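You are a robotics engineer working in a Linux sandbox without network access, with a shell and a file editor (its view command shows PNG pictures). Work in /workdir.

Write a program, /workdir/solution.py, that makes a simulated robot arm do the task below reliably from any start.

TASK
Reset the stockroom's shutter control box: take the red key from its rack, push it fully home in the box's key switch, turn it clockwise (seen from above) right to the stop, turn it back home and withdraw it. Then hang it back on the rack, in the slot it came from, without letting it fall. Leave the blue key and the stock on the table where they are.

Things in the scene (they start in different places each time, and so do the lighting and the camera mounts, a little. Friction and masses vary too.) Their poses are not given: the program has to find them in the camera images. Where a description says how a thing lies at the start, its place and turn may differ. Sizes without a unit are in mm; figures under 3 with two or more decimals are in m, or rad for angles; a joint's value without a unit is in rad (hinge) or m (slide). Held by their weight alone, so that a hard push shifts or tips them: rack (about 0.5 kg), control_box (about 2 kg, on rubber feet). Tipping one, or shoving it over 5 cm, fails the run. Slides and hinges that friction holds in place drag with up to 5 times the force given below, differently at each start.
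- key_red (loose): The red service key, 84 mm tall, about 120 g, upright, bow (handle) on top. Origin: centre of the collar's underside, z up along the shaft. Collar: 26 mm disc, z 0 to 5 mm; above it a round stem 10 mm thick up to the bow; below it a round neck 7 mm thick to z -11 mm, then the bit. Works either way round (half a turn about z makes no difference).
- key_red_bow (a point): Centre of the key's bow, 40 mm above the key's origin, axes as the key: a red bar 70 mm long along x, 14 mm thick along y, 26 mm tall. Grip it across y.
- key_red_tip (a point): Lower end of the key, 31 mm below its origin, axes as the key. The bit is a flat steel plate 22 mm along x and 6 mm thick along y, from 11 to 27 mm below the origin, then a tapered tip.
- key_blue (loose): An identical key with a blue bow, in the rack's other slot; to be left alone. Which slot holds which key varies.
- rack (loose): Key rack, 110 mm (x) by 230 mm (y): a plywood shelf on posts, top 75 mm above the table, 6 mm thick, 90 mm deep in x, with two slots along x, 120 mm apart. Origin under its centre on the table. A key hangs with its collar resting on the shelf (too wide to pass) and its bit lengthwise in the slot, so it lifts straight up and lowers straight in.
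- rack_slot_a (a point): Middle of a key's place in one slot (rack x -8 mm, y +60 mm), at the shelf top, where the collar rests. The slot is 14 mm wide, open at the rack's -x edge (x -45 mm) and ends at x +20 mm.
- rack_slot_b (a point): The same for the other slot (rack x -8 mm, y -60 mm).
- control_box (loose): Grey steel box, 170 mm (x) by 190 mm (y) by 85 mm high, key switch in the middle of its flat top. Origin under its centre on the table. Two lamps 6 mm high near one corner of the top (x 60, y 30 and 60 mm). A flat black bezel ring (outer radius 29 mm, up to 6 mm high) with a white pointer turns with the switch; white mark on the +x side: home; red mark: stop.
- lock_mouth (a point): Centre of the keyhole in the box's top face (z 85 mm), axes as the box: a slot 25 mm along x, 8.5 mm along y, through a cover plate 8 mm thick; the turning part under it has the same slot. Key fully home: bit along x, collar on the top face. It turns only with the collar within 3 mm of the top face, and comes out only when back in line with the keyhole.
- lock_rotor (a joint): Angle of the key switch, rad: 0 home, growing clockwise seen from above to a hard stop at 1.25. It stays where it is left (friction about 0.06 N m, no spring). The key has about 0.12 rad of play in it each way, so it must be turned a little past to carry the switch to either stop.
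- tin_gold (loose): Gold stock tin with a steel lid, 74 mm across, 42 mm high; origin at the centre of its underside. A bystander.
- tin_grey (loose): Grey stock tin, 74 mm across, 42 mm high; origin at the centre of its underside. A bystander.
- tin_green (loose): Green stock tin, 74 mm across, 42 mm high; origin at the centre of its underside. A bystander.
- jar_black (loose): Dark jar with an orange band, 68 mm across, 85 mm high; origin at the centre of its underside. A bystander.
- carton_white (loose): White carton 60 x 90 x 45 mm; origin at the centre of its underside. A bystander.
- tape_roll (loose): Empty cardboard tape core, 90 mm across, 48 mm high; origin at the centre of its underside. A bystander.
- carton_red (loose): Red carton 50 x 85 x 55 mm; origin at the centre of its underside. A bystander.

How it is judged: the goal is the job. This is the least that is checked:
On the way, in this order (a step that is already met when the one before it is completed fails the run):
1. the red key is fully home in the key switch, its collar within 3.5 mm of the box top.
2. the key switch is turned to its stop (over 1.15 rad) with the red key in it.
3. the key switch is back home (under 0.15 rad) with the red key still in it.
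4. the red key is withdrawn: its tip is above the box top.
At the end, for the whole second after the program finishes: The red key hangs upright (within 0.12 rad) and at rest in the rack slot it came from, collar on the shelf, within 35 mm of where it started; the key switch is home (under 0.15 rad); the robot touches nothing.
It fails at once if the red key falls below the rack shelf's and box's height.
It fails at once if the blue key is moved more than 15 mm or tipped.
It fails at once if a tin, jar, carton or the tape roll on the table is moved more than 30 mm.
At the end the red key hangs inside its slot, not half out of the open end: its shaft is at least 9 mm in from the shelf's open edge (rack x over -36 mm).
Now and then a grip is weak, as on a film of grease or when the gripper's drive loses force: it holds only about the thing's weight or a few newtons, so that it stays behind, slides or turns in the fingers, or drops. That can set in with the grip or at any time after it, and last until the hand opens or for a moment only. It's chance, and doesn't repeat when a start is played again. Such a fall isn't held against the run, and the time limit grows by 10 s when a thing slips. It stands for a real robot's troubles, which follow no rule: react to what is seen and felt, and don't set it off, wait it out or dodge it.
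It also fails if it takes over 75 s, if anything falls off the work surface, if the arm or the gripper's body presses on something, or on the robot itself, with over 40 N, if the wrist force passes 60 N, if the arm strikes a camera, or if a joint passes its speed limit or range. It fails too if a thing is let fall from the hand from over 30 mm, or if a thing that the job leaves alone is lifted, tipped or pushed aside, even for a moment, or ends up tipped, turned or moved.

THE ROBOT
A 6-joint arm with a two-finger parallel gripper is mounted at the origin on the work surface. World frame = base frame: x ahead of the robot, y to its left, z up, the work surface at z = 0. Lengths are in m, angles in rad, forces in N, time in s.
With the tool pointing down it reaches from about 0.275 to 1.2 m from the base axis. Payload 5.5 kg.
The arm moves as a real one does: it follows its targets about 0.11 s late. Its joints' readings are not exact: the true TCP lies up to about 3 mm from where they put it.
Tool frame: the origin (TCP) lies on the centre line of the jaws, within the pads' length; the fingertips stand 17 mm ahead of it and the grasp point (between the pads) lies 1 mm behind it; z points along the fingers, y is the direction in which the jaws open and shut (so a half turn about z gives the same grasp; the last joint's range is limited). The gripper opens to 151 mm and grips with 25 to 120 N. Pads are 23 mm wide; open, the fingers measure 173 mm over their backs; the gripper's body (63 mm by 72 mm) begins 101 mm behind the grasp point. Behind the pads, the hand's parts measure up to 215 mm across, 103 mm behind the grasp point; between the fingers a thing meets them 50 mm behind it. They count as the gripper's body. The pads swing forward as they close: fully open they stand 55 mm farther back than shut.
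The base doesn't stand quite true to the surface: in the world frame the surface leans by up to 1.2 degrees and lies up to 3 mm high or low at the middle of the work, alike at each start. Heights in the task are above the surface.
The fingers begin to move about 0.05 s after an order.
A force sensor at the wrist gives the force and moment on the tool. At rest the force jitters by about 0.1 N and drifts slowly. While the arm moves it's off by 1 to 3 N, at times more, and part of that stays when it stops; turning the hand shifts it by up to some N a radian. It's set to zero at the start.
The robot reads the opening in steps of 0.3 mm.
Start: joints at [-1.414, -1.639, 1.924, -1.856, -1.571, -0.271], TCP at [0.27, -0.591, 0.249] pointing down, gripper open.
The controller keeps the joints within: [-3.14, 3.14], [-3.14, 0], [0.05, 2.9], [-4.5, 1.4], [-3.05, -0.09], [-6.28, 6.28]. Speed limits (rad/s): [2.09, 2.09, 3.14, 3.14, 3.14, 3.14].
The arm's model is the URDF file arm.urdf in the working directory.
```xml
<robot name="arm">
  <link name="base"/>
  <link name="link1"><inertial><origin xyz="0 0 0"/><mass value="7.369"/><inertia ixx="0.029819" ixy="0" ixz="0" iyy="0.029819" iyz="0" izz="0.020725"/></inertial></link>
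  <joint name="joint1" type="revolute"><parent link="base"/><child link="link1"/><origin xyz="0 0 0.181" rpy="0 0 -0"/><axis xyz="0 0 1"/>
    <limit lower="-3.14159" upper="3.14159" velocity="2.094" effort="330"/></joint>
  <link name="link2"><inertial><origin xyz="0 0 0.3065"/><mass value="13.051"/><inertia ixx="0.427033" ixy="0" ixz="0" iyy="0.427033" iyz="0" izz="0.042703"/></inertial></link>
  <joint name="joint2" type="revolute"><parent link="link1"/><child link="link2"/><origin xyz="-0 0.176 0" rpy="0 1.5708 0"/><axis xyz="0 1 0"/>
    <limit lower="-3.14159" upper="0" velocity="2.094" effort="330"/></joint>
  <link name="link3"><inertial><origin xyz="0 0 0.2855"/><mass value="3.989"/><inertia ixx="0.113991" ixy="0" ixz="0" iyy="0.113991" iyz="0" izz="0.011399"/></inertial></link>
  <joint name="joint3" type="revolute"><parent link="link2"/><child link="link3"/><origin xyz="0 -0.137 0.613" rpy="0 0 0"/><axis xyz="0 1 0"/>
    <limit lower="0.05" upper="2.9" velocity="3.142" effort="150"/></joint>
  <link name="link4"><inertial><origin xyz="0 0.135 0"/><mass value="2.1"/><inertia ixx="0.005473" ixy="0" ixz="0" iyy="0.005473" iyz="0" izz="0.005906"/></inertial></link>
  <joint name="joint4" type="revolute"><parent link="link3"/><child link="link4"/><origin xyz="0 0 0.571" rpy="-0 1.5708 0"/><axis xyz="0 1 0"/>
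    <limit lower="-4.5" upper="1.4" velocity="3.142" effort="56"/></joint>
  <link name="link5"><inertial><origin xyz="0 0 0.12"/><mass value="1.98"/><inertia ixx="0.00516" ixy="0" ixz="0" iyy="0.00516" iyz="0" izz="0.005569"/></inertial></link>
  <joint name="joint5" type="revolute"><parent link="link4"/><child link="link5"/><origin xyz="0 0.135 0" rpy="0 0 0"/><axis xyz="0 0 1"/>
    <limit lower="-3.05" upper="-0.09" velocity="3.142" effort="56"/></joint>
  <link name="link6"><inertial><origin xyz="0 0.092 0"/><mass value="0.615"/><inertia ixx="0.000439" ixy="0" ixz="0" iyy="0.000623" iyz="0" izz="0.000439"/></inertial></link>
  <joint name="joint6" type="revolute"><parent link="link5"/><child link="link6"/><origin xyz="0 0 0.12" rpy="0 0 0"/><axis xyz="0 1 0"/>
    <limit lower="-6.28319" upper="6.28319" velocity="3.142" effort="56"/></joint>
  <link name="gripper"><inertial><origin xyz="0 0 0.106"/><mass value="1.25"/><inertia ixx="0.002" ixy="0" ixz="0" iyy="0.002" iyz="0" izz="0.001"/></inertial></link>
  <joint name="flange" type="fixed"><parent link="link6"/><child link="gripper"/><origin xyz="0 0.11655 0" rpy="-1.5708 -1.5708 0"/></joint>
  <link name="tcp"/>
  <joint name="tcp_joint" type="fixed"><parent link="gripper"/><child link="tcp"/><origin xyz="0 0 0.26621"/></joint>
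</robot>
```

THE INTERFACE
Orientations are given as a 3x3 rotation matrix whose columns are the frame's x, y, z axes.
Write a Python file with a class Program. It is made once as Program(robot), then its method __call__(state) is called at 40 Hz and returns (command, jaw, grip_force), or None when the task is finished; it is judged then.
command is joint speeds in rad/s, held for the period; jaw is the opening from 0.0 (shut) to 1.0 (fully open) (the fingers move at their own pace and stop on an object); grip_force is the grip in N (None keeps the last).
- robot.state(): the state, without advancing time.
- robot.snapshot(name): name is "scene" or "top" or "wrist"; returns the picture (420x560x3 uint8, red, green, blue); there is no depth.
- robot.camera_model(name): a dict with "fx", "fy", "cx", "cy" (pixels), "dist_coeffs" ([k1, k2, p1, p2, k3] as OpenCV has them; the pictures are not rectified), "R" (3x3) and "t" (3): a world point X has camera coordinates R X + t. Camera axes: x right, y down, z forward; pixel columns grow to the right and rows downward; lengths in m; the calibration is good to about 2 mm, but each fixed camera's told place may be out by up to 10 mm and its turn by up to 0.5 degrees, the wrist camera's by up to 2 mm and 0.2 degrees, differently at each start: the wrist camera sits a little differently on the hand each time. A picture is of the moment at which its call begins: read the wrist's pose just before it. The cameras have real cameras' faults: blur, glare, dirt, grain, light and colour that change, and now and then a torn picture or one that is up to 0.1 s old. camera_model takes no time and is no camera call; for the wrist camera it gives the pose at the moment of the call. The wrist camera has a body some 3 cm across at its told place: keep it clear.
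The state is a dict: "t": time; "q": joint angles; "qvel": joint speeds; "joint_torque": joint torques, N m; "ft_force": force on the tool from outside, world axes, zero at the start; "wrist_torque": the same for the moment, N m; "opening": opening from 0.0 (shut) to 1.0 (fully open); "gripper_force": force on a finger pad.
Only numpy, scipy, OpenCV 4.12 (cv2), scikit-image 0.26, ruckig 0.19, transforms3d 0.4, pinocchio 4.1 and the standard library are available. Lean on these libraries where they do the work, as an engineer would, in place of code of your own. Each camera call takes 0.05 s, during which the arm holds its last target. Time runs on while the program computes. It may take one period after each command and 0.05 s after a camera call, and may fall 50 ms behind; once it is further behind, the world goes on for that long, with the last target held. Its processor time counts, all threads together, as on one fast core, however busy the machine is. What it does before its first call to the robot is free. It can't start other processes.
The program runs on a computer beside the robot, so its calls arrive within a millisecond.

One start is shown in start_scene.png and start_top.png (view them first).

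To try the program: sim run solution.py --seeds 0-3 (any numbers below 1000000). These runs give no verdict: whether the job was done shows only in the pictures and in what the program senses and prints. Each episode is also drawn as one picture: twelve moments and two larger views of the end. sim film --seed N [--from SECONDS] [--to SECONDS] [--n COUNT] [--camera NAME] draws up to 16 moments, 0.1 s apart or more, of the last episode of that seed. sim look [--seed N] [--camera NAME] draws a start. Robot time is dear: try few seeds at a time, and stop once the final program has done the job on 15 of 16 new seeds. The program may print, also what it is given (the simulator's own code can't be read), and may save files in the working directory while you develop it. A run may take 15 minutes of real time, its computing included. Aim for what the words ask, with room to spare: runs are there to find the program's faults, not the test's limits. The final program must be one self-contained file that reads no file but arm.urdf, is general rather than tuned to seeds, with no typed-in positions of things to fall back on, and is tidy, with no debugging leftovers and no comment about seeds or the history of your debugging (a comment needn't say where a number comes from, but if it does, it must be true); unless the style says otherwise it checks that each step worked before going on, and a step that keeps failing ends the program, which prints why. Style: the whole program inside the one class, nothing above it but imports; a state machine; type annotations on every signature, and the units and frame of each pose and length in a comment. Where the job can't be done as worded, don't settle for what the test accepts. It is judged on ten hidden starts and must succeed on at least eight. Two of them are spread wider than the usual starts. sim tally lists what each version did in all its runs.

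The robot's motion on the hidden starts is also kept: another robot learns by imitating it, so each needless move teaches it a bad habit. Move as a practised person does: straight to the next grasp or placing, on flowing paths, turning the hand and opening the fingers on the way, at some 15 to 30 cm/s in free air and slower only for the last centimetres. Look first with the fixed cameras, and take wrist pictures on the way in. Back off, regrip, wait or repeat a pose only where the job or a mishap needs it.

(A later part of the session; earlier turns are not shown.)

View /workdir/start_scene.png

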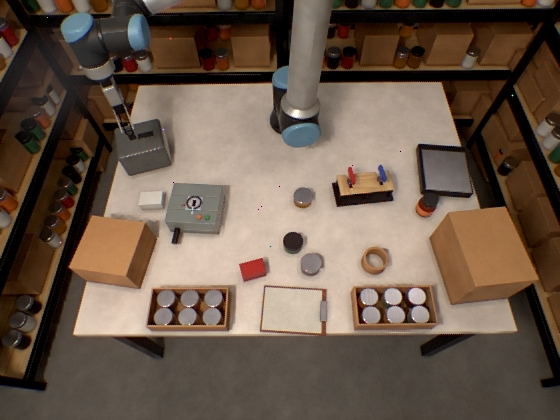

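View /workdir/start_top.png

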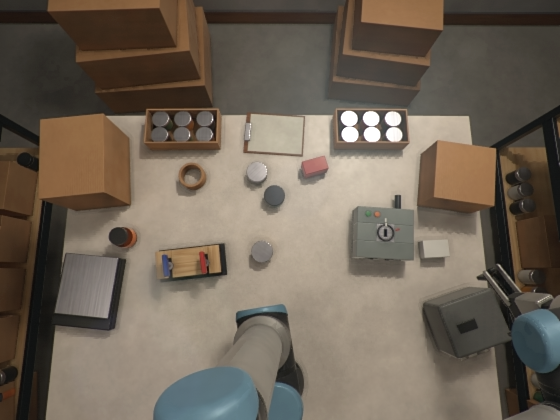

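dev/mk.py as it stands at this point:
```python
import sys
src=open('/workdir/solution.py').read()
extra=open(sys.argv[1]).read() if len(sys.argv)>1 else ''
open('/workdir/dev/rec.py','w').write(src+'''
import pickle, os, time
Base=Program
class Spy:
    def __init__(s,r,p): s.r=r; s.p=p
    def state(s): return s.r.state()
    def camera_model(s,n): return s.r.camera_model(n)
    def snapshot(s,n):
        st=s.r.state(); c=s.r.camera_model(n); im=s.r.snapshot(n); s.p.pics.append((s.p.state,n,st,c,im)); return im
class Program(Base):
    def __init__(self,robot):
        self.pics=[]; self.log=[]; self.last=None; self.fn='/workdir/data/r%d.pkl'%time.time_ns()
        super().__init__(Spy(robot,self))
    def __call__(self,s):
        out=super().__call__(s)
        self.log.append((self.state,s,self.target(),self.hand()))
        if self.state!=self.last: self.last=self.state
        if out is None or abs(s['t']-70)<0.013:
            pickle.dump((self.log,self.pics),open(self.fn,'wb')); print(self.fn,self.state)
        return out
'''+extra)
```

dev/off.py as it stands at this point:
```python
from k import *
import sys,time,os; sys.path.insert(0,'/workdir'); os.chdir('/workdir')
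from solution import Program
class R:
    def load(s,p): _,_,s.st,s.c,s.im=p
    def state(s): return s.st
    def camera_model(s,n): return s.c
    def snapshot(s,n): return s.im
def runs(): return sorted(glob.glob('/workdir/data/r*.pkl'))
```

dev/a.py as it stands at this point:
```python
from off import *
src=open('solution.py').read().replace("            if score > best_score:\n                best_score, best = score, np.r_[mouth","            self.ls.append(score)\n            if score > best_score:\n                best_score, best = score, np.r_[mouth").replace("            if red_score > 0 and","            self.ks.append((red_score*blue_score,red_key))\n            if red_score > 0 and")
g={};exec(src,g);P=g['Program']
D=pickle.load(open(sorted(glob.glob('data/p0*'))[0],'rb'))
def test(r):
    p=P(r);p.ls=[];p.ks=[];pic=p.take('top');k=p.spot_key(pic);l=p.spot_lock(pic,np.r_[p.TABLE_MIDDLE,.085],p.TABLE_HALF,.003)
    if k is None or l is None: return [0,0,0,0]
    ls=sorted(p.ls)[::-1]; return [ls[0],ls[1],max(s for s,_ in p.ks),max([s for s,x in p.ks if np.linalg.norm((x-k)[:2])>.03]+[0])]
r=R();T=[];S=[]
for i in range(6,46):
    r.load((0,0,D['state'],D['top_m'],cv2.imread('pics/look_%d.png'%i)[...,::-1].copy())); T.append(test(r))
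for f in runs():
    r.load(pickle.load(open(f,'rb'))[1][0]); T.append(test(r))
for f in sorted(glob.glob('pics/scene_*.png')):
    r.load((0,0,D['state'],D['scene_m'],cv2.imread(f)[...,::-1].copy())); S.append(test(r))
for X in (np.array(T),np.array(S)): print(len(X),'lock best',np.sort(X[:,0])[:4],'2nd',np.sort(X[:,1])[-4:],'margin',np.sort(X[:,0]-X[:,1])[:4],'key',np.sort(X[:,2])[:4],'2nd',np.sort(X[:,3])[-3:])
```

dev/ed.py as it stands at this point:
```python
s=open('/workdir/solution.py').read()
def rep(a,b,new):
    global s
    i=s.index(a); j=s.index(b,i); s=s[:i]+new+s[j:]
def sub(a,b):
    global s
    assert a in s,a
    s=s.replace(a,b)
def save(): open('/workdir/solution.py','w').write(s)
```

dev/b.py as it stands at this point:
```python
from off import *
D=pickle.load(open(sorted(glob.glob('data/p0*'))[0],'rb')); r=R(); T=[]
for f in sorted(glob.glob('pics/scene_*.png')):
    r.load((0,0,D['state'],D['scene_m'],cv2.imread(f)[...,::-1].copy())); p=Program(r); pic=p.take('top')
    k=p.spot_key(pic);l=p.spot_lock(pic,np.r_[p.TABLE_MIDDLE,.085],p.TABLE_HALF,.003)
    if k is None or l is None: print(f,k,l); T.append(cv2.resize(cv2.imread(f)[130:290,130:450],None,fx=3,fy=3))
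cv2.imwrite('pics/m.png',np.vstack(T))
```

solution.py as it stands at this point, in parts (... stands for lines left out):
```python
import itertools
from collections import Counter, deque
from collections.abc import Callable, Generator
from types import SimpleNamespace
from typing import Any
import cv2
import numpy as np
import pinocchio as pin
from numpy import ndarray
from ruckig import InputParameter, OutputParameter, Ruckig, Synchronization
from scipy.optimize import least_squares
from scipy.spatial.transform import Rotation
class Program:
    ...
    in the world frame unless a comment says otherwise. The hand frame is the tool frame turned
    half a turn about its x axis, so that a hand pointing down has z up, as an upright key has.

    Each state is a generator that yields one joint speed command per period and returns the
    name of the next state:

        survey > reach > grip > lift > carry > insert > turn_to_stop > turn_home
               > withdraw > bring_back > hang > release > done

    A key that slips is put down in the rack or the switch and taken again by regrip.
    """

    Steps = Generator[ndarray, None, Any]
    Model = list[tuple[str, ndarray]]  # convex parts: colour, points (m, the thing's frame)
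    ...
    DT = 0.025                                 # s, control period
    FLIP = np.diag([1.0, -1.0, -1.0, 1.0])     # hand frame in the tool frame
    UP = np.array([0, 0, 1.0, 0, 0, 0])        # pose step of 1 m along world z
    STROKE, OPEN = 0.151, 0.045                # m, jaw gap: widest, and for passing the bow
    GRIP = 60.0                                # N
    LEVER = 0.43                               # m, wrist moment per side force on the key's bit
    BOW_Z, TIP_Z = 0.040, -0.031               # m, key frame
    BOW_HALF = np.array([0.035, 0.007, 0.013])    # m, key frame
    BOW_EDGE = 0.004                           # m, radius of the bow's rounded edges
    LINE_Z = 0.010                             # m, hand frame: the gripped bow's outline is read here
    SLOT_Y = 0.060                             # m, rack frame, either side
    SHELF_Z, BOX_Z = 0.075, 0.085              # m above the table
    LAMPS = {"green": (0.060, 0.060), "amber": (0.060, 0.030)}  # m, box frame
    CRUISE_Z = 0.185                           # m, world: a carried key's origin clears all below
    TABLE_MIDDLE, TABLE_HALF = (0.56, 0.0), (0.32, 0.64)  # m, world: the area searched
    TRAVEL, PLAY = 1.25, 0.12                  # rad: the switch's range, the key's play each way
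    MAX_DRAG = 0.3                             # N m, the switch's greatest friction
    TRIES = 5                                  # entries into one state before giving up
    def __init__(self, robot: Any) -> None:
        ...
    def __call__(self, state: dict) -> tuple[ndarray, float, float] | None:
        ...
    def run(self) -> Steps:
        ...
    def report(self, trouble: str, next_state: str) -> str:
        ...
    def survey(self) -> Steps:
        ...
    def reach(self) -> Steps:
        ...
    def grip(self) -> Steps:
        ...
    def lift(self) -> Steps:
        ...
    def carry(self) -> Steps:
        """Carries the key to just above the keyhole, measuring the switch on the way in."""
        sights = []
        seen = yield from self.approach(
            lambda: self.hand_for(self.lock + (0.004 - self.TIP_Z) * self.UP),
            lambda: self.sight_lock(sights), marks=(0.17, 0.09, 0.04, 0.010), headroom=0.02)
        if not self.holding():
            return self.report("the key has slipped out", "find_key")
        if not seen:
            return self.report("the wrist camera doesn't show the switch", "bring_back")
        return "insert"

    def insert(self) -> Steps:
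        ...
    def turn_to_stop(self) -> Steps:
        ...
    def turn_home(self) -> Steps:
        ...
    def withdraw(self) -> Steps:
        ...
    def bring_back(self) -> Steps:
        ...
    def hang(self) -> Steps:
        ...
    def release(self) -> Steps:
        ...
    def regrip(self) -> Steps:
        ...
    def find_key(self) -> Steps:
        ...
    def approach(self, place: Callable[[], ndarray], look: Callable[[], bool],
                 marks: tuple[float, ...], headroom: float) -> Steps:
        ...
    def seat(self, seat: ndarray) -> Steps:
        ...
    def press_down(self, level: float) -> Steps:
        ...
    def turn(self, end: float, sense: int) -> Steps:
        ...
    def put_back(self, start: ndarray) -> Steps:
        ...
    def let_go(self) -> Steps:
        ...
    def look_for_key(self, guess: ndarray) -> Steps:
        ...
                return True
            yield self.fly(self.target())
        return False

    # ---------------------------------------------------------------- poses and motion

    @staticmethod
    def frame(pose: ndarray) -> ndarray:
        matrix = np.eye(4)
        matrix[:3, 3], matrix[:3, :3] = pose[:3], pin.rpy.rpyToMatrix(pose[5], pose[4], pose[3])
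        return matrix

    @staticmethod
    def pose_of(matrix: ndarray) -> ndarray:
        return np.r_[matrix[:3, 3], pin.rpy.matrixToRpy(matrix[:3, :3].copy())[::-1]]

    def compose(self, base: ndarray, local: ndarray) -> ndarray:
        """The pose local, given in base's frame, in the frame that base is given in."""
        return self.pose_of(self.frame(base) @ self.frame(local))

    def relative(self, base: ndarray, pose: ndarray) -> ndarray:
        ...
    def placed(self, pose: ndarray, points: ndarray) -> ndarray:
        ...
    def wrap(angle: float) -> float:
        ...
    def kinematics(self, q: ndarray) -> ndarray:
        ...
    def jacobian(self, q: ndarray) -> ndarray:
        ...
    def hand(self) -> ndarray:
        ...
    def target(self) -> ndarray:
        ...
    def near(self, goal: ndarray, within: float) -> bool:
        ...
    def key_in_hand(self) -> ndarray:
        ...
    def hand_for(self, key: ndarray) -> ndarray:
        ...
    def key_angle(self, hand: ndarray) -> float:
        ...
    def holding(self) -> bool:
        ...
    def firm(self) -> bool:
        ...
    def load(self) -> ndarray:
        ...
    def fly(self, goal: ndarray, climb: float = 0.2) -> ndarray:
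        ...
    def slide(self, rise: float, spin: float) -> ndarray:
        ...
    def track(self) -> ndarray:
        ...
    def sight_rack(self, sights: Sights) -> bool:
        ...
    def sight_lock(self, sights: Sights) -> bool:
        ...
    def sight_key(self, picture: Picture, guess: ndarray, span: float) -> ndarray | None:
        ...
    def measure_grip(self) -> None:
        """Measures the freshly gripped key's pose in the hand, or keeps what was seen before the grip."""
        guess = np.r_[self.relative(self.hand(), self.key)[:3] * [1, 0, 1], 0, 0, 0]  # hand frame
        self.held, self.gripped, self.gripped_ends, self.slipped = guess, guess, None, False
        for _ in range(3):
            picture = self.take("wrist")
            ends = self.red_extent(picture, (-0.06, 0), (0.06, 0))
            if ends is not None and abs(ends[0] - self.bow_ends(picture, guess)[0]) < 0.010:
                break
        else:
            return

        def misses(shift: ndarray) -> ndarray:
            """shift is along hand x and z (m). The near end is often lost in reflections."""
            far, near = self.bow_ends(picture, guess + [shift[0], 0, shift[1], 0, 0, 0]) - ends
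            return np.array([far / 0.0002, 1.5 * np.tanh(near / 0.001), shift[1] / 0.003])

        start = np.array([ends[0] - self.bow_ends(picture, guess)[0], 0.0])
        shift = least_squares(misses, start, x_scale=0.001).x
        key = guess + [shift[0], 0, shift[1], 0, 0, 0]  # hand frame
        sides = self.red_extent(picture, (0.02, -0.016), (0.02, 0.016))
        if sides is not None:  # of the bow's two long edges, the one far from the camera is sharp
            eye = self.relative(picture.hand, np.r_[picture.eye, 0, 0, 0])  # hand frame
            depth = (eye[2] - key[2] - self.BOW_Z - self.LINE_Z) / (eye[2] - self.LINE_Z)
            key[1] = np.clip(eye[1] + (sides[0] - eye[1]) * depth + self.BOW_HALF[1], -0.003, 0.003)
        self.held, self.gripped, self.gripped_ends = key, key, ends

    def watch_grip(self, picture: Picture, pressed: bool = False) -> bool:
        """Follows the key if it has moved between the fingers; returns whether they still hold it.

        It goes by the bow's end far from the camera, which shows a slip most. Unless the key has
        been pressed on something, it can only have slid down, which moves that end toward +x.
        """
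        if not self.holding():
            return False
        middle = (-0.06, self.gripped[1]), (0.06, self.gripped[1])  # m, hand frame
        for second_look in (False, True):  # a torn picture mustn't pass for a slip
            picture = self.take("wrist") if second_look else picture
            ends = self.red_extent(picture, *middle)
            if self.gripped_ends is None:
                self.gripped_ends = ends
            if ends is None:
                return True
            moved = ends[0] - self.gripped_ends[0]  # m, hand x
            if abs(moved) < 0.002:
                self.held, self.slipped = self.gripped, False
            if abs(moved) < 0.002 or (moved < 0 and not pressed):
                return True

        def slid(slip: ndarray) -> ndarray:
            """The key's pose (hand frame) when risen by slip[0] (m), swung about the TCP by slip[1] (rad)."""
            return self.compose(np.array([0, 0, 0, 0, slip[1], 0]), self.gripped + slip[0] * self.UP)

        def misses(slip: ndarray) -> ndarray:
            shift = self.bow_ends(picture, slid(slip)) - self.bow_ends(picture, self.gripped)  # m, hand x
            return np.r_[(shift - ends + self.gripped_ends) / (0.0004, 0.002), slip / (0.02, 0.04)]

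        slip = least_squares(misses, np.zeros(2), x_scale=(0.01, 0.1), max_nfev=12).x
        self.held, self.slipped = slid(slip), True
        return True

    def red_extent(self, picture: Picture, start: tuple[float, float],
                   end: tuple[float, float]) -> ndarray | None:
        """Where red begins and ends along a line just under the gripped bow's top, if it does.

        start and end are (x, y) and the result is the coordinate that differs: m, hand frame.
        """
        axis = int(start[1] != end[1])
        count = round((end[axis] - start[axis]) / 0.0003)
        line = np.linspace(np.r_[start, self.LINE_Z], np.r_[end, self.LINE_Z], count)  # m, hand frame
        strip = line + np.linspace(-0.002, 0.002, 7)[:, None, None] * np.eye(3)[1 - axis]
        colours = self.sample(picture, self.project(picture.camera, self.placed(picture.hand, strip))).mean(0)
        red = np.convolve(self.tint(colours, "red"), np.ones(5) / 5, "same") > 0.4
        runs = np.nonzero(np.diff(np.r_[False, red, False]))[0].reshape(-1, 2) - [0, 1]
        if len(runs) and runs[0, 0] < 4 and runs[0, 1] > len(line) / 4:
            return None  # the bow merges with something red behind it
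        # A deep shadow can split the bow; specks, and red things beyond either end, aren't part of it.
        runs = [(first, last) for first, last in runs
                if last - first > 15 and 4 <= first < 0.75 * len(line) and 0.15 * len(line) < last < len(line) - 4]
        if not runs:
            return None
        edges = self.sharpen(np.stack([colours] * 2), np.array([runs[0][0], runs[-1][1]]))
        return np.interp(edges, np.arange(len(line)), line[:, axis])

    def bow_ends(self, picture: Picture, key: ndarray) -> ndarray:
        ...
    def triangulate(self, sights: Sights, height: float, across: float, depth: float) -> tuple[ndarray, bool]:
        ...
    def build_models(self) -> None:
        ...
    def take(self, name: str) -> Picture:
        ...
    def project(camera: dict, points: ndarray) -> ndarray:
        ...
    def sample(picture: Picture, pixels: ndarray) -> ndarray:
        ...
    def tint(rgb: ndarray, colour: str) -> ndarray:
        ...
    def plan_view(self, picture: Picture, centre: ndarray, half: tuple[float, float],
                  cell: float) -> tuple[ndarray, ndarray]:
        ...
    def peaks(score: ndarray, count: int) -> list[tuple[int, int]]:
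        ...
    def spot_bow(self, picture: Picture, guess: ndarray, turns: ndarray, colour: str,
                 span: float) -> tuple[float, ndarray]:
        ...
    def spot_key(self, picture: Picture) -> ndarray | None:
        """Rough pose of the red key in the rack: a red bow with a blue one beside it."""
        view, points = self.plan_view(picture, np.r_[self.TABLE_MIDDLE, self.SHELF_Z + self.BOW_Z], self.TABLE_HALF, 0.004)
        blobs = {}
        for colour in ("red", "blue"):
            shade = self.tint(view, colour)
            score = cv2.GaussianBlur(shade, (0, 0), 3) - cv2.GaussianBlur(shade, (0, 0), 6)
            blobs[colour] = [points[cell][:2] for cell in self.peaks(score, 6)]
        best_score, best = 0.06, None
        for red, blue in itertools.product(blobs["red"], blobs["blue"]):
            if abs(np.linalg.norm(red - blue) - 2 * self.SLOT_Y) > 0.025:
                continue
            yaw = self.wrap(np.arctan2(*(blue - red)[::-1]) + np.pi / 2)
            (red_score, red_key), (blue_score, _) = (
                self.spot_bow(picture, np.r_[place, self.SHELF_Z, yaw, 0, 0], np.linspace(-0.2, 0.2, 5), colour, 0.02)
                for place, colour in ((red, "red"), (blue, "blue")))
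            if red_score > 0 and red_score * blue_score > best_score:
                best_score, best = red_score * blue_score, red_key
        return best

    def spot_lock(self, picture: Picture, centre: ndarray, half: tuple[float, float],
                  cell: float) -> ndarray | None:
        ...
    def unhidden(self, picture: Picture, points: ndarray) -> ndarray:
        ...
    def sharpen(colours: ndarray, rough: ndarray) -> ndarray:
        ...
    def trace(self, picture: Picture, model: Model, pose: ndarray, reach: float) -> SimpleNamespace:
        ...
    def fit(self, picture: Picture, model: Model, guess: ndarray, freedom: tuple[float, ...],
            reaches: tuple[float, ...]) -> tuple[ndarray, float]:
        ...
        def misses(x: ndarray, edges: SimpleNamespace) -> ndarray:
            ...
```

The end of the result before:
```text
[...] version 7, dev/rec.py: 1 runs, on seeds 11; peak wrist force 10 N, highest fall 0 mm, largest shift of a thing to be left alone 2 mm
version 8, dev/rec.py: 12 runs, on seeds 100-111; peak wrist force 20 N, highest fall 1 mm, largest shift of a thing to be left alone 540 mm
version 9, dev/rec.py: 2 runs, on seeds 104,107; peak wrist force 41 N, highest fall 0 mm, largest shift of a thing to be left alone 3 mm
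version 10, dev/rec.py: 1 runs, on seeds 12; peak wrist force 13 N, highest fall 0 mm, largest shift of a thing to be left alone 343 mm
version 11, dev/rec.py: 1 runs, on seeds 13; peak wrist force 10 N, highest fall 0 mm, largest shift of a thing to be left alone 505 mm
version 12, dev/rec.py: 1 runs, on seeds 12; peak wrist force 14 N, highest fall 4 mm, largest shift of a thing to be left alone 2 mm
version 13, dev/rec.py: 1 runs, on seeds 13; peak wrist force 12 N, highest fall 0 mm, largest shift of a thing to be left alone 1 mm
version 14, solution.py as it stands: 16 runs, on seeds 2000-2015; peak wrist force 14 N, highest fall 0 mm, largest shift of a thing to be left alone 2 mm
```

```bash
cd /workdir; python dev/mk.py dev/x_std.py; sim run dev/rec.py --seeds 2004 | grep -v drawn; sim tally | head -8
```

```text
seed 2004: ran (19.77 s)
  peaks (forces smoothed over 0.04 s; joint_speed as a share of its limit): {'wrist_N': 11.51, 'joint_speed': 0.41}
  printed:
      slipped 5.53 [-0.  0. -9.  0.  3.  0.] 59.77162778377533
      slipped 5.83 [ -0.   0. -12.   0.   7.   0.] 59.76113498210907
      slipped 8.50 [ -0.   0. -12.   0.   5.   0.] 61.66243314743042
      seat [  0.3   0.7 -11.1] slip [ -0. -12.   5.]
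    8.5 s, insert: the grip has given way
      seat [ 0.4 -0.3 -0.5] slip [0. 0. 0.]
    /workdir/data/r1799217785482664265.pkl done
1 run
versions 1-3: 5 runs
version 4, dev/rec.py: 4 runs, on seeds 0,2-4; peak wrist force 17 N, highest fall 0 mm, largest shift of a thing to be left alone 3 mm
version 5, dev/rec.py: 6 runs, on seeds 5-10; peak wrist force 12 N, highest fall 0 mm, largest shift of a thing to be left alone 578 mm
version 6, dev/rec.py: 1 runs, on seeds 7; peak wrist force 13 N, highest fall 126 mm, largest shift of a thing to be left alone 152 mm
version 7, dev/rec.py: 1 runs, on seeds 11; peak wrist force 10 N, highest fall 0 mm, largest shift of a thing to be left alone 2 mm
version 8, dev/rec.py: 12 runs, on seeds 100-111; peak wrist force 20 N, highest fall 1 mm, largest shift of a thing to be left alone 540 mm
version 9, dev/rec.py: 2 runs, on seeds 104,107; peak wrist force 41 N, highest fall 0 mm, largest shift of a thing to be left alone 3 mm
version 10, dev/rec.py: 1 runs, on seeds 12; peak wrist force 13 N, highest fall 0 mm, largest shift of a thing to be left alone 343 mm
```

```bash
cd /workdir/dev; cat > a.py <<'E'
from off import *
log,pics=pickle.load(open(runs()[-1],'rb')); r=R(); r.load(pics[0]); p=Program(r); T=[]
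for pc in [x for x in pics if x[0] in('grip','lift','carry','insert')][:12]:
    r.load(pc); pic=p.take('wrist'); e=p.red_extent(pic,(-.06,0),(.06,0))
    z=cv2.resize(pc[4][160:330,300:352],None,fx=3,fy=3,interpolation=cv2.INTER_CUBIC); cv2.putText(z,'%.1f %s'%(pc[2]['t'],None if e is None else round(e[0]*1e3,1)),(5,20),0,.6,(0,255,255),2); T.append(z)
    print(pic.image[255:300:3,326].astype(int).T)
cv2.imwrite('pics/m.png',np.hstack(T)[...,::-1])
E
python a.py | sed -n 1,21p
```

View /workdir/pics/m.png

```text
[[ 63  64  60  60  58  69  68  76  75  77  79  77 139 190 185]
 [ 30  28  28  28  26  35  32  40  40  42  42  47 136 208 201]
 [ 40  40  39  38  36  47  44  48  52  52  55  60 152 222 217]]
[[ 84  81  77  79  79  83  77  80  75  77  81  75 128 166 163]
 [ 40  36  36  38  36  40  40  39  32  40  40  42 124 182 178]
 [ 50  48  48  48  47  51  48  51  46  51  47  54 137 197 194]]
[[ 99 103 100 104 105 107 104 103 101 101 103 111 121 125 115]
 [ 36  39  38  39  39  40  38  36  35  36  38  43  91 136 127]
 [ 47  48  44  48  51  51  46  44  46  46  47  51 101 148 139]]
[[ 92  96  97  97 103 108 115 119 117 120 124 129 151 172 159]
 [ 40  43  46  43  46  48  51  54  51  56  58  63 125 188 174]
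 [ 48  47  50  50  56  61  61  65  64  67  68  75 139 201 186]]
[[ 97 101 107 105 112 117 120 128 121 127 127 129 148 173 161]
 [ 48  50  55  54  56  60  61  68  61  68  67  68 124 188 178]
 [ 60  61  65  65  68  72  72  81  75  80  77  81 140 202 192]]
[[108 112 115 112 116 119 121 121 116 120 119 119 135 163 153]
 [ 55  60  60  59  63  60  63  63  59  64  61  60 112 176 166]
 [ 67  71  73  71  75  75  75  75  72  76  73  75 128 190 182]]
[[112 111 109 109 112 117 117 116 115 117 117 121 143 169 163]
 [ 60  59  58  59  60  61  63  60  58  59  63  67 125 182 177]
 [ 71  69  68  71  69  75  73  72  71  73  75  77 139 198 192]]
```

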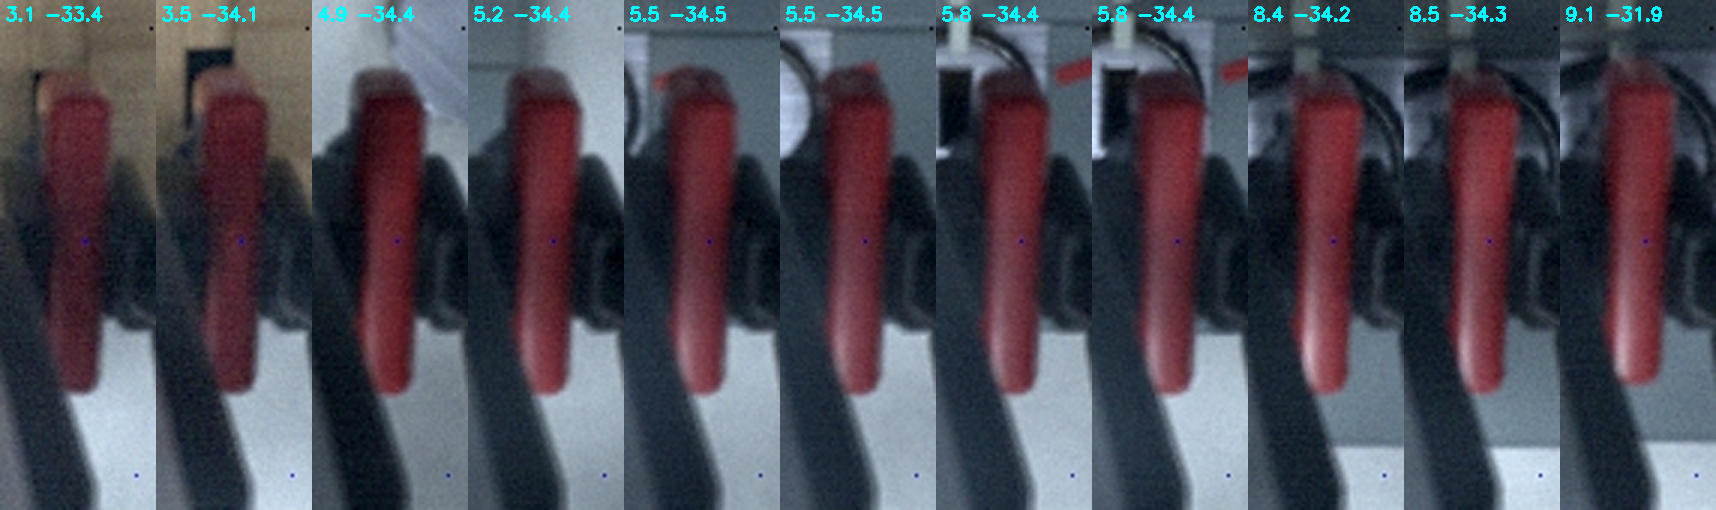

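```bash
cd /workdir/dev; cat > ew.py <<'E'
from off import *
dev=[];none=0;bad=[]
for f in runs():
    log,pics=pickle.load(open(f,'rb')); r=R(); r.load(pics[0]); p=Program(r); ref=None; d=[]
    for pc in pics:
        if pc[0] not in('grip','lift','carry','insert','withdraw','bring_back','hang') or pc[2]['opening']>.1: continue
        r.load(pc); e=p.red_extent(p.take('wrist'),(-.06,0),(.06,0))
        if e is None: none+=1; continue
        if pc[0]=='grip': ref=e
        else: d.append((e[0]-ref[0])*1e3)
    dev+=d
    if d and np.abs(d).max()>1.3: print(f[-14:],np.round(d,1))
print(len(dev),'none',none,np.percentile(np.abs(dev),[50,90]))
E
python ew.py; cp ../solution.py v14.py; python - <<'E'
from ed import *
rep("        colours = self.sample(picture, self.project(picture.camera, self.placed(picture.hand, strip))).mean(0)","        runs = np.nonzero",'''        colours = self.sample(picture, self.project(picture.camera, self.placed(picture.hand, strip)))
        shade = np.percentile(self.tint(colours, "red"), 75, axis=0)  # a highlight can bleach one side
        red = np.convolve(shade, np.ones(5) / 5, "same") > 0.4
''')
sub("np.stack([colours] * 2)","np.stack([colours.mean(0)] * 2)")
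sub("np.linspace(-0.002, 0.002, 7)","np.linspace(-0.003, 0.003, 9)")
sub("        middle = (-0.06, self.gripped[1]), (0.06, self.gripped[1])  # m, hand frame\n","")
sub("self.red_extent(picture, *middle)","self.red_extent(picture, (-0.06, 0), (0.06, 0))")
sub('''        view, points = self.plan_view(picture, np.r_[self.TABLE_MIDDLE, self.SHELF_Z + self.BOW_Z], self.TABLE_HALF, 0.004)
''','''        centre = np.r_[self.TABLE_MIDDLE, self.SHELF_Z + self.BOW_Z]  # m, world
        view, points = self.plan_view(picture, centre, self.TABLE_HALF, 0.004)
''')
sub('''    def frame(pose: ndarray) -> ndarray:
''','''    def frame(pose: ndarray) -> ndarray:
        """pose as a 4x4 matrix (m), in the same frame."""
''')
sub('''    def pose_of(matrix: ndarray) -> ndarray:
''','''    def pose_of(matrix: ndarray) -> ndarray:
        """A 4x4 matrix (m) as a pose, in the same frame."""
''')
save()
E
echo after; python ew.py; python ev2.py
```

```text
7742250860.pkl [-0.  -0.1 -0.1 -8.8 -2.  -0.9 -1.1 -0.5 -0.8]
9438215448.pkl [ 0.3  0.1 -1.3 -0.6 -0.5 -0.4]
4407180902.pkl [13.1 16.6 -0.1 -0.2 -0.2 -0.2 -0.2 -0.1 14.4 16.1 -0.6  0.5  0.5]
3887164390.pkl [ 0.   7.1  7.1  7.2  7.1  7.1  7.1  7.2  7.2  7.1  7.  -0.4  8.1  8.2  8.2  8.2]
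9647868138.pkl [13.5 17.  -0.4 -0.1 -0.2 -0.4 -0.4 -0.2 14.7 16.5 -0.  -0.2 -0.1]
274 none 0 [0.2002 1.0873]
after
7742250860.pkl [  0.   -0.1  -0.1 -12.2  -2.   -1.7  -0.8  -0.6  -0.7]
4407180902.pkl [13.3 16.8  0.2  0.  -0.  -0.  -0.   0.1 14.3 16.1 -0.4  0.3  0.3]
0198504970.pkl [ -0.    0.1  -0.5  -0.5  -0.1  -0.5 -20.7  -0.    0. ]
3039130522.pkl [-0.   0.1 -1.7 -0.5 -1.   0.   0. ]
3887164390.pkl [0.  7.3 7.3 7.3 7.3 7.3 7.3 7.4 7.4 7.2 7.2 0.  8.4 8.4 8.4 8.5]
9647868138.pkl [13.7 17.2 -0.6  0.2 -0.3 -0.7 -0.6 -0.7 14.5 16.4  0.1  0.1  0.6]
272 none 2 [0.1557 1.0627]
((0.006,), 0.002) + [-1.  -0.9  0.2  0.4  0.2] - [ 0.1 -0.3  0.7  0.1  0.1] sd [0.66 1.01 1.39 0.91 1.37] max 3.5
```

```bash
cd /workdir/dev; python - <<'E'
from ed import *
sub('np.percentile(self.tint(colours, "red"), 75, axis=0)','np.median(self.tint(colours, "red"), axis=0)')
sub("np.linspace(-0.003, 0.003, 9)","np.linspace(-0.002, 0.002, 7)")
save()
E
python ew.py; python ev2.py; cd ..; sim run solution.py --seeds 3000-3015 | tee dev/final2.txt | grep -v drawn | paste - - | cut -c1-220; sim tally | tail -1
```

```text
7742250860.pkl [-0.  -0.1 -0.1 -8.8 -1.6 -0.9 -0.9 -0.5 -0.8]
4407180902.pkl [13.1 16.6 -0.1 -0.2 -0.2 -0.2 -0.2 -0.1 14.4 16.1 -0.6  0.5  0.5]
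9428094435.pkl [-0.4 -2.  -0.9 -2.6 -2.7 -0.8 -1.1  0.1  0.2]
9694934096.pkl [ 0.9  0.7 -0.6  0.2  1.7  1.4  1.9 -0.4  0.7]
3887164390.pkl [ 0.   7.1  7.1  7.2  7.1  7.1  7.1  7.2  7.2  7.1  7.  -0.4  8.1  8.2  8.2  8.2]
9647868138.pkl [13.4 17.  -0.4 -0.1 -0.2 -0.4 -0.4 -0.7 14.7 16.5 -0.  -0.2 -0.1]
274 none 0 [0.2049 1.6707]
((0.006,), 0.002) + [-1.  -0.8 -0.   0.4  0.2] - [ 0.2 -0.1  0.6  0.1  0.1] sd [0.68 1.05 1.42 0.91 1.37] max 3.5
seed 3000: ran (19.1 s, 0.07 s of it while the program computed)	  peaks (forces smoothed over 0.04 s; joint_speed as a share of its limit): {'wrist_N': 12.5, 'joint_speed': 0.41}
seed 3001: ran (18.27 s, 0.07 s of it while the program computed)	  peaks (forces smoothed over 0.04 s; joint_speed as a share of its limit): {'wrist_N': 11.88, 'joint_speed': 0.41}
seed 3002: ran (18.97 s, 0.15 s of it while the program computed)	  peaks (forces smoothed over 0.04 s; joint_speed as a share of its limit): {'wrist_N': 15.15, 'joint_speed': 0.41}
seed 3003: ran (20.12 s, 0.27 s of it while the program computed)	  peaks (forces smoothed over 0.04 s; joint_speed as a share of its limit): {'wrist_N': 12.61, 'joint_speed': 0.41}
seed 3004: ran (20.45 s)	  peaks (forces smoothed over 0.04 s; joint_speed as a share of its limit): {'wrist_N': 12.14, 'joint_speed': 0.41}
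seed 3005: ran (18.76 s, 0.06 s of it while the program computed)	  peaks (forces smoothed over 0.04 s; joint_speed as a share of its limit): {'wrist_N': 11.36, 'joint_speed': 0.41}
seed 3006: ran (21.62 s)	  peaks (forces smoothed over 0.04 s; joint_speed as a share of its limit): {'wrist_N': 15.44, 'joint_speed': 0.41}
  printed:	    7.1 s, insert: the key's tip met an edge
seed 3007: ran (18.93 s, 0.13 s of it while the program computed)	  peaks (forces smoothed over 0.04 s; joint_speed as a share of its limit): {'wrist_N': 11.71, 'joint_speed': 0.41}
seed 3008: ran (20.82 s)	  peaks (forces smoothed over 0.04 s; joint_speed as a share of its limit): {'wrist_N': 11.67, 'joint_speed': 0.41}
seed 3009: ran (19.65 s)	  peaks (forces smoothed over 0.04 s; joint_speed as a share of its limit): {'wrist_N': 12.46, 'joint_speed': 0.41}
seed 3010: ran (19.07 s, 0.07 s of it while the program computed)	  peaks (forces smoothed over 0.04 s; joint_speed as a share of its limit): {'wrist_N': 18.47, 'joint_speed': 0.41}
seed 3011: ran (20.87 s)	  peaks (forces smoothed over 0.04 s; joint_speed as a share of its limit): {'wrist_N': 11.53, 'joint_speed': 0.41}
seed 3012: ran (18.4 s)	  peaks (forces smoothed over 0.04 s; joint_speed as a share of its limit): {'wrist_N': 11.3, 'joint_speed': 0.41}
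seed 3013: ran (17.62 s)	  peaks (forces smoothed over 0.04 s; joint_speed as a share of its limit): {'wrist_N': 13.79, 'joint_speed': 0.41}
seed 3014: ran (17.85 s)	  peaks (forces smoothed over 0.04 s; joint_speed as a share of its limit): {'wrist_N': 13.73, 'joint_speed': 0.41}
seed 3015: ran (18.27 s)	  peaks (forces smoothed over 0.04 s; joint_speed as a share of its limit): {'wrist_N': 10.43, 'joint_speed': 0.41}
16 run	
version 16, solution.py as it stands: 16 runs, on seeds 3000-3015; peak wrist force 18 N, highest fall 0 mm, largest shift of a thing to be left alone 3 mm
```

```bash
cd /workdir; python - <<'E'
import cv2,numpy as np,glob
W=[]
for s in range(3000,3016):
    im=cv2.imread(glob.glob('pics/film_*_%d.png'%s)[0])
    w=im[790:1000,190:480].copy(); cv2.putText(w,str(s),(5,20),0,.6,(255,0,0),2)
    t=im[800:1010,680:1120]; g=cv2.cvtColor(t,cv2.COLOR_BGR2LAB)[...,1].astype(np.float32); y,x=np.unravel_index(cv2.GaussianBlur(g,(0,0),2).argmin(),g.shape)
    y+=800;x+=680; W.append(np.hstack([w,cv2.resize(im[y-20:y+55,x-20:x+48],(190,210),interpolation=cv2.INTER_CUBIC)]))
cv2.imwrite('pics/m.png',np.vstack([np.hstack(W[i:i+4]) for i in range(0,16,4)]))
E
python -m pyflakes solution.py 2>&1 | head; awk 'length>120' solution.py | wc -l; wc -l solution.py; grep -n -i -e seed -e debug solution.py
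```

View /workdir/pics/m.png

```text
0
876 solution.py
```

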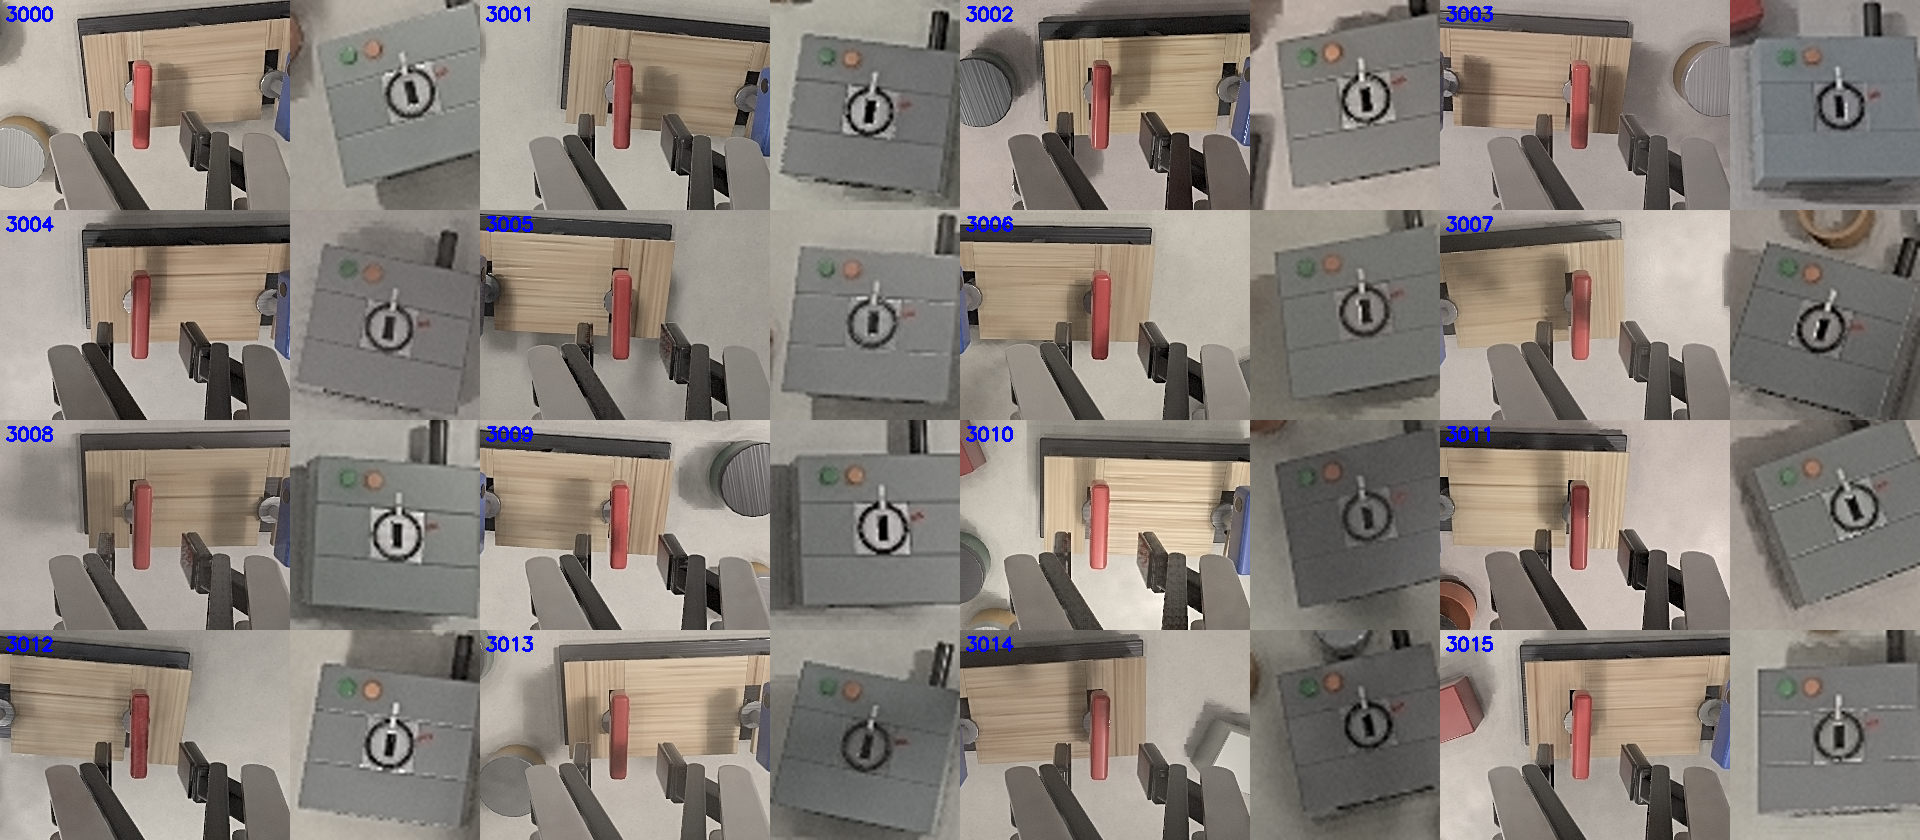

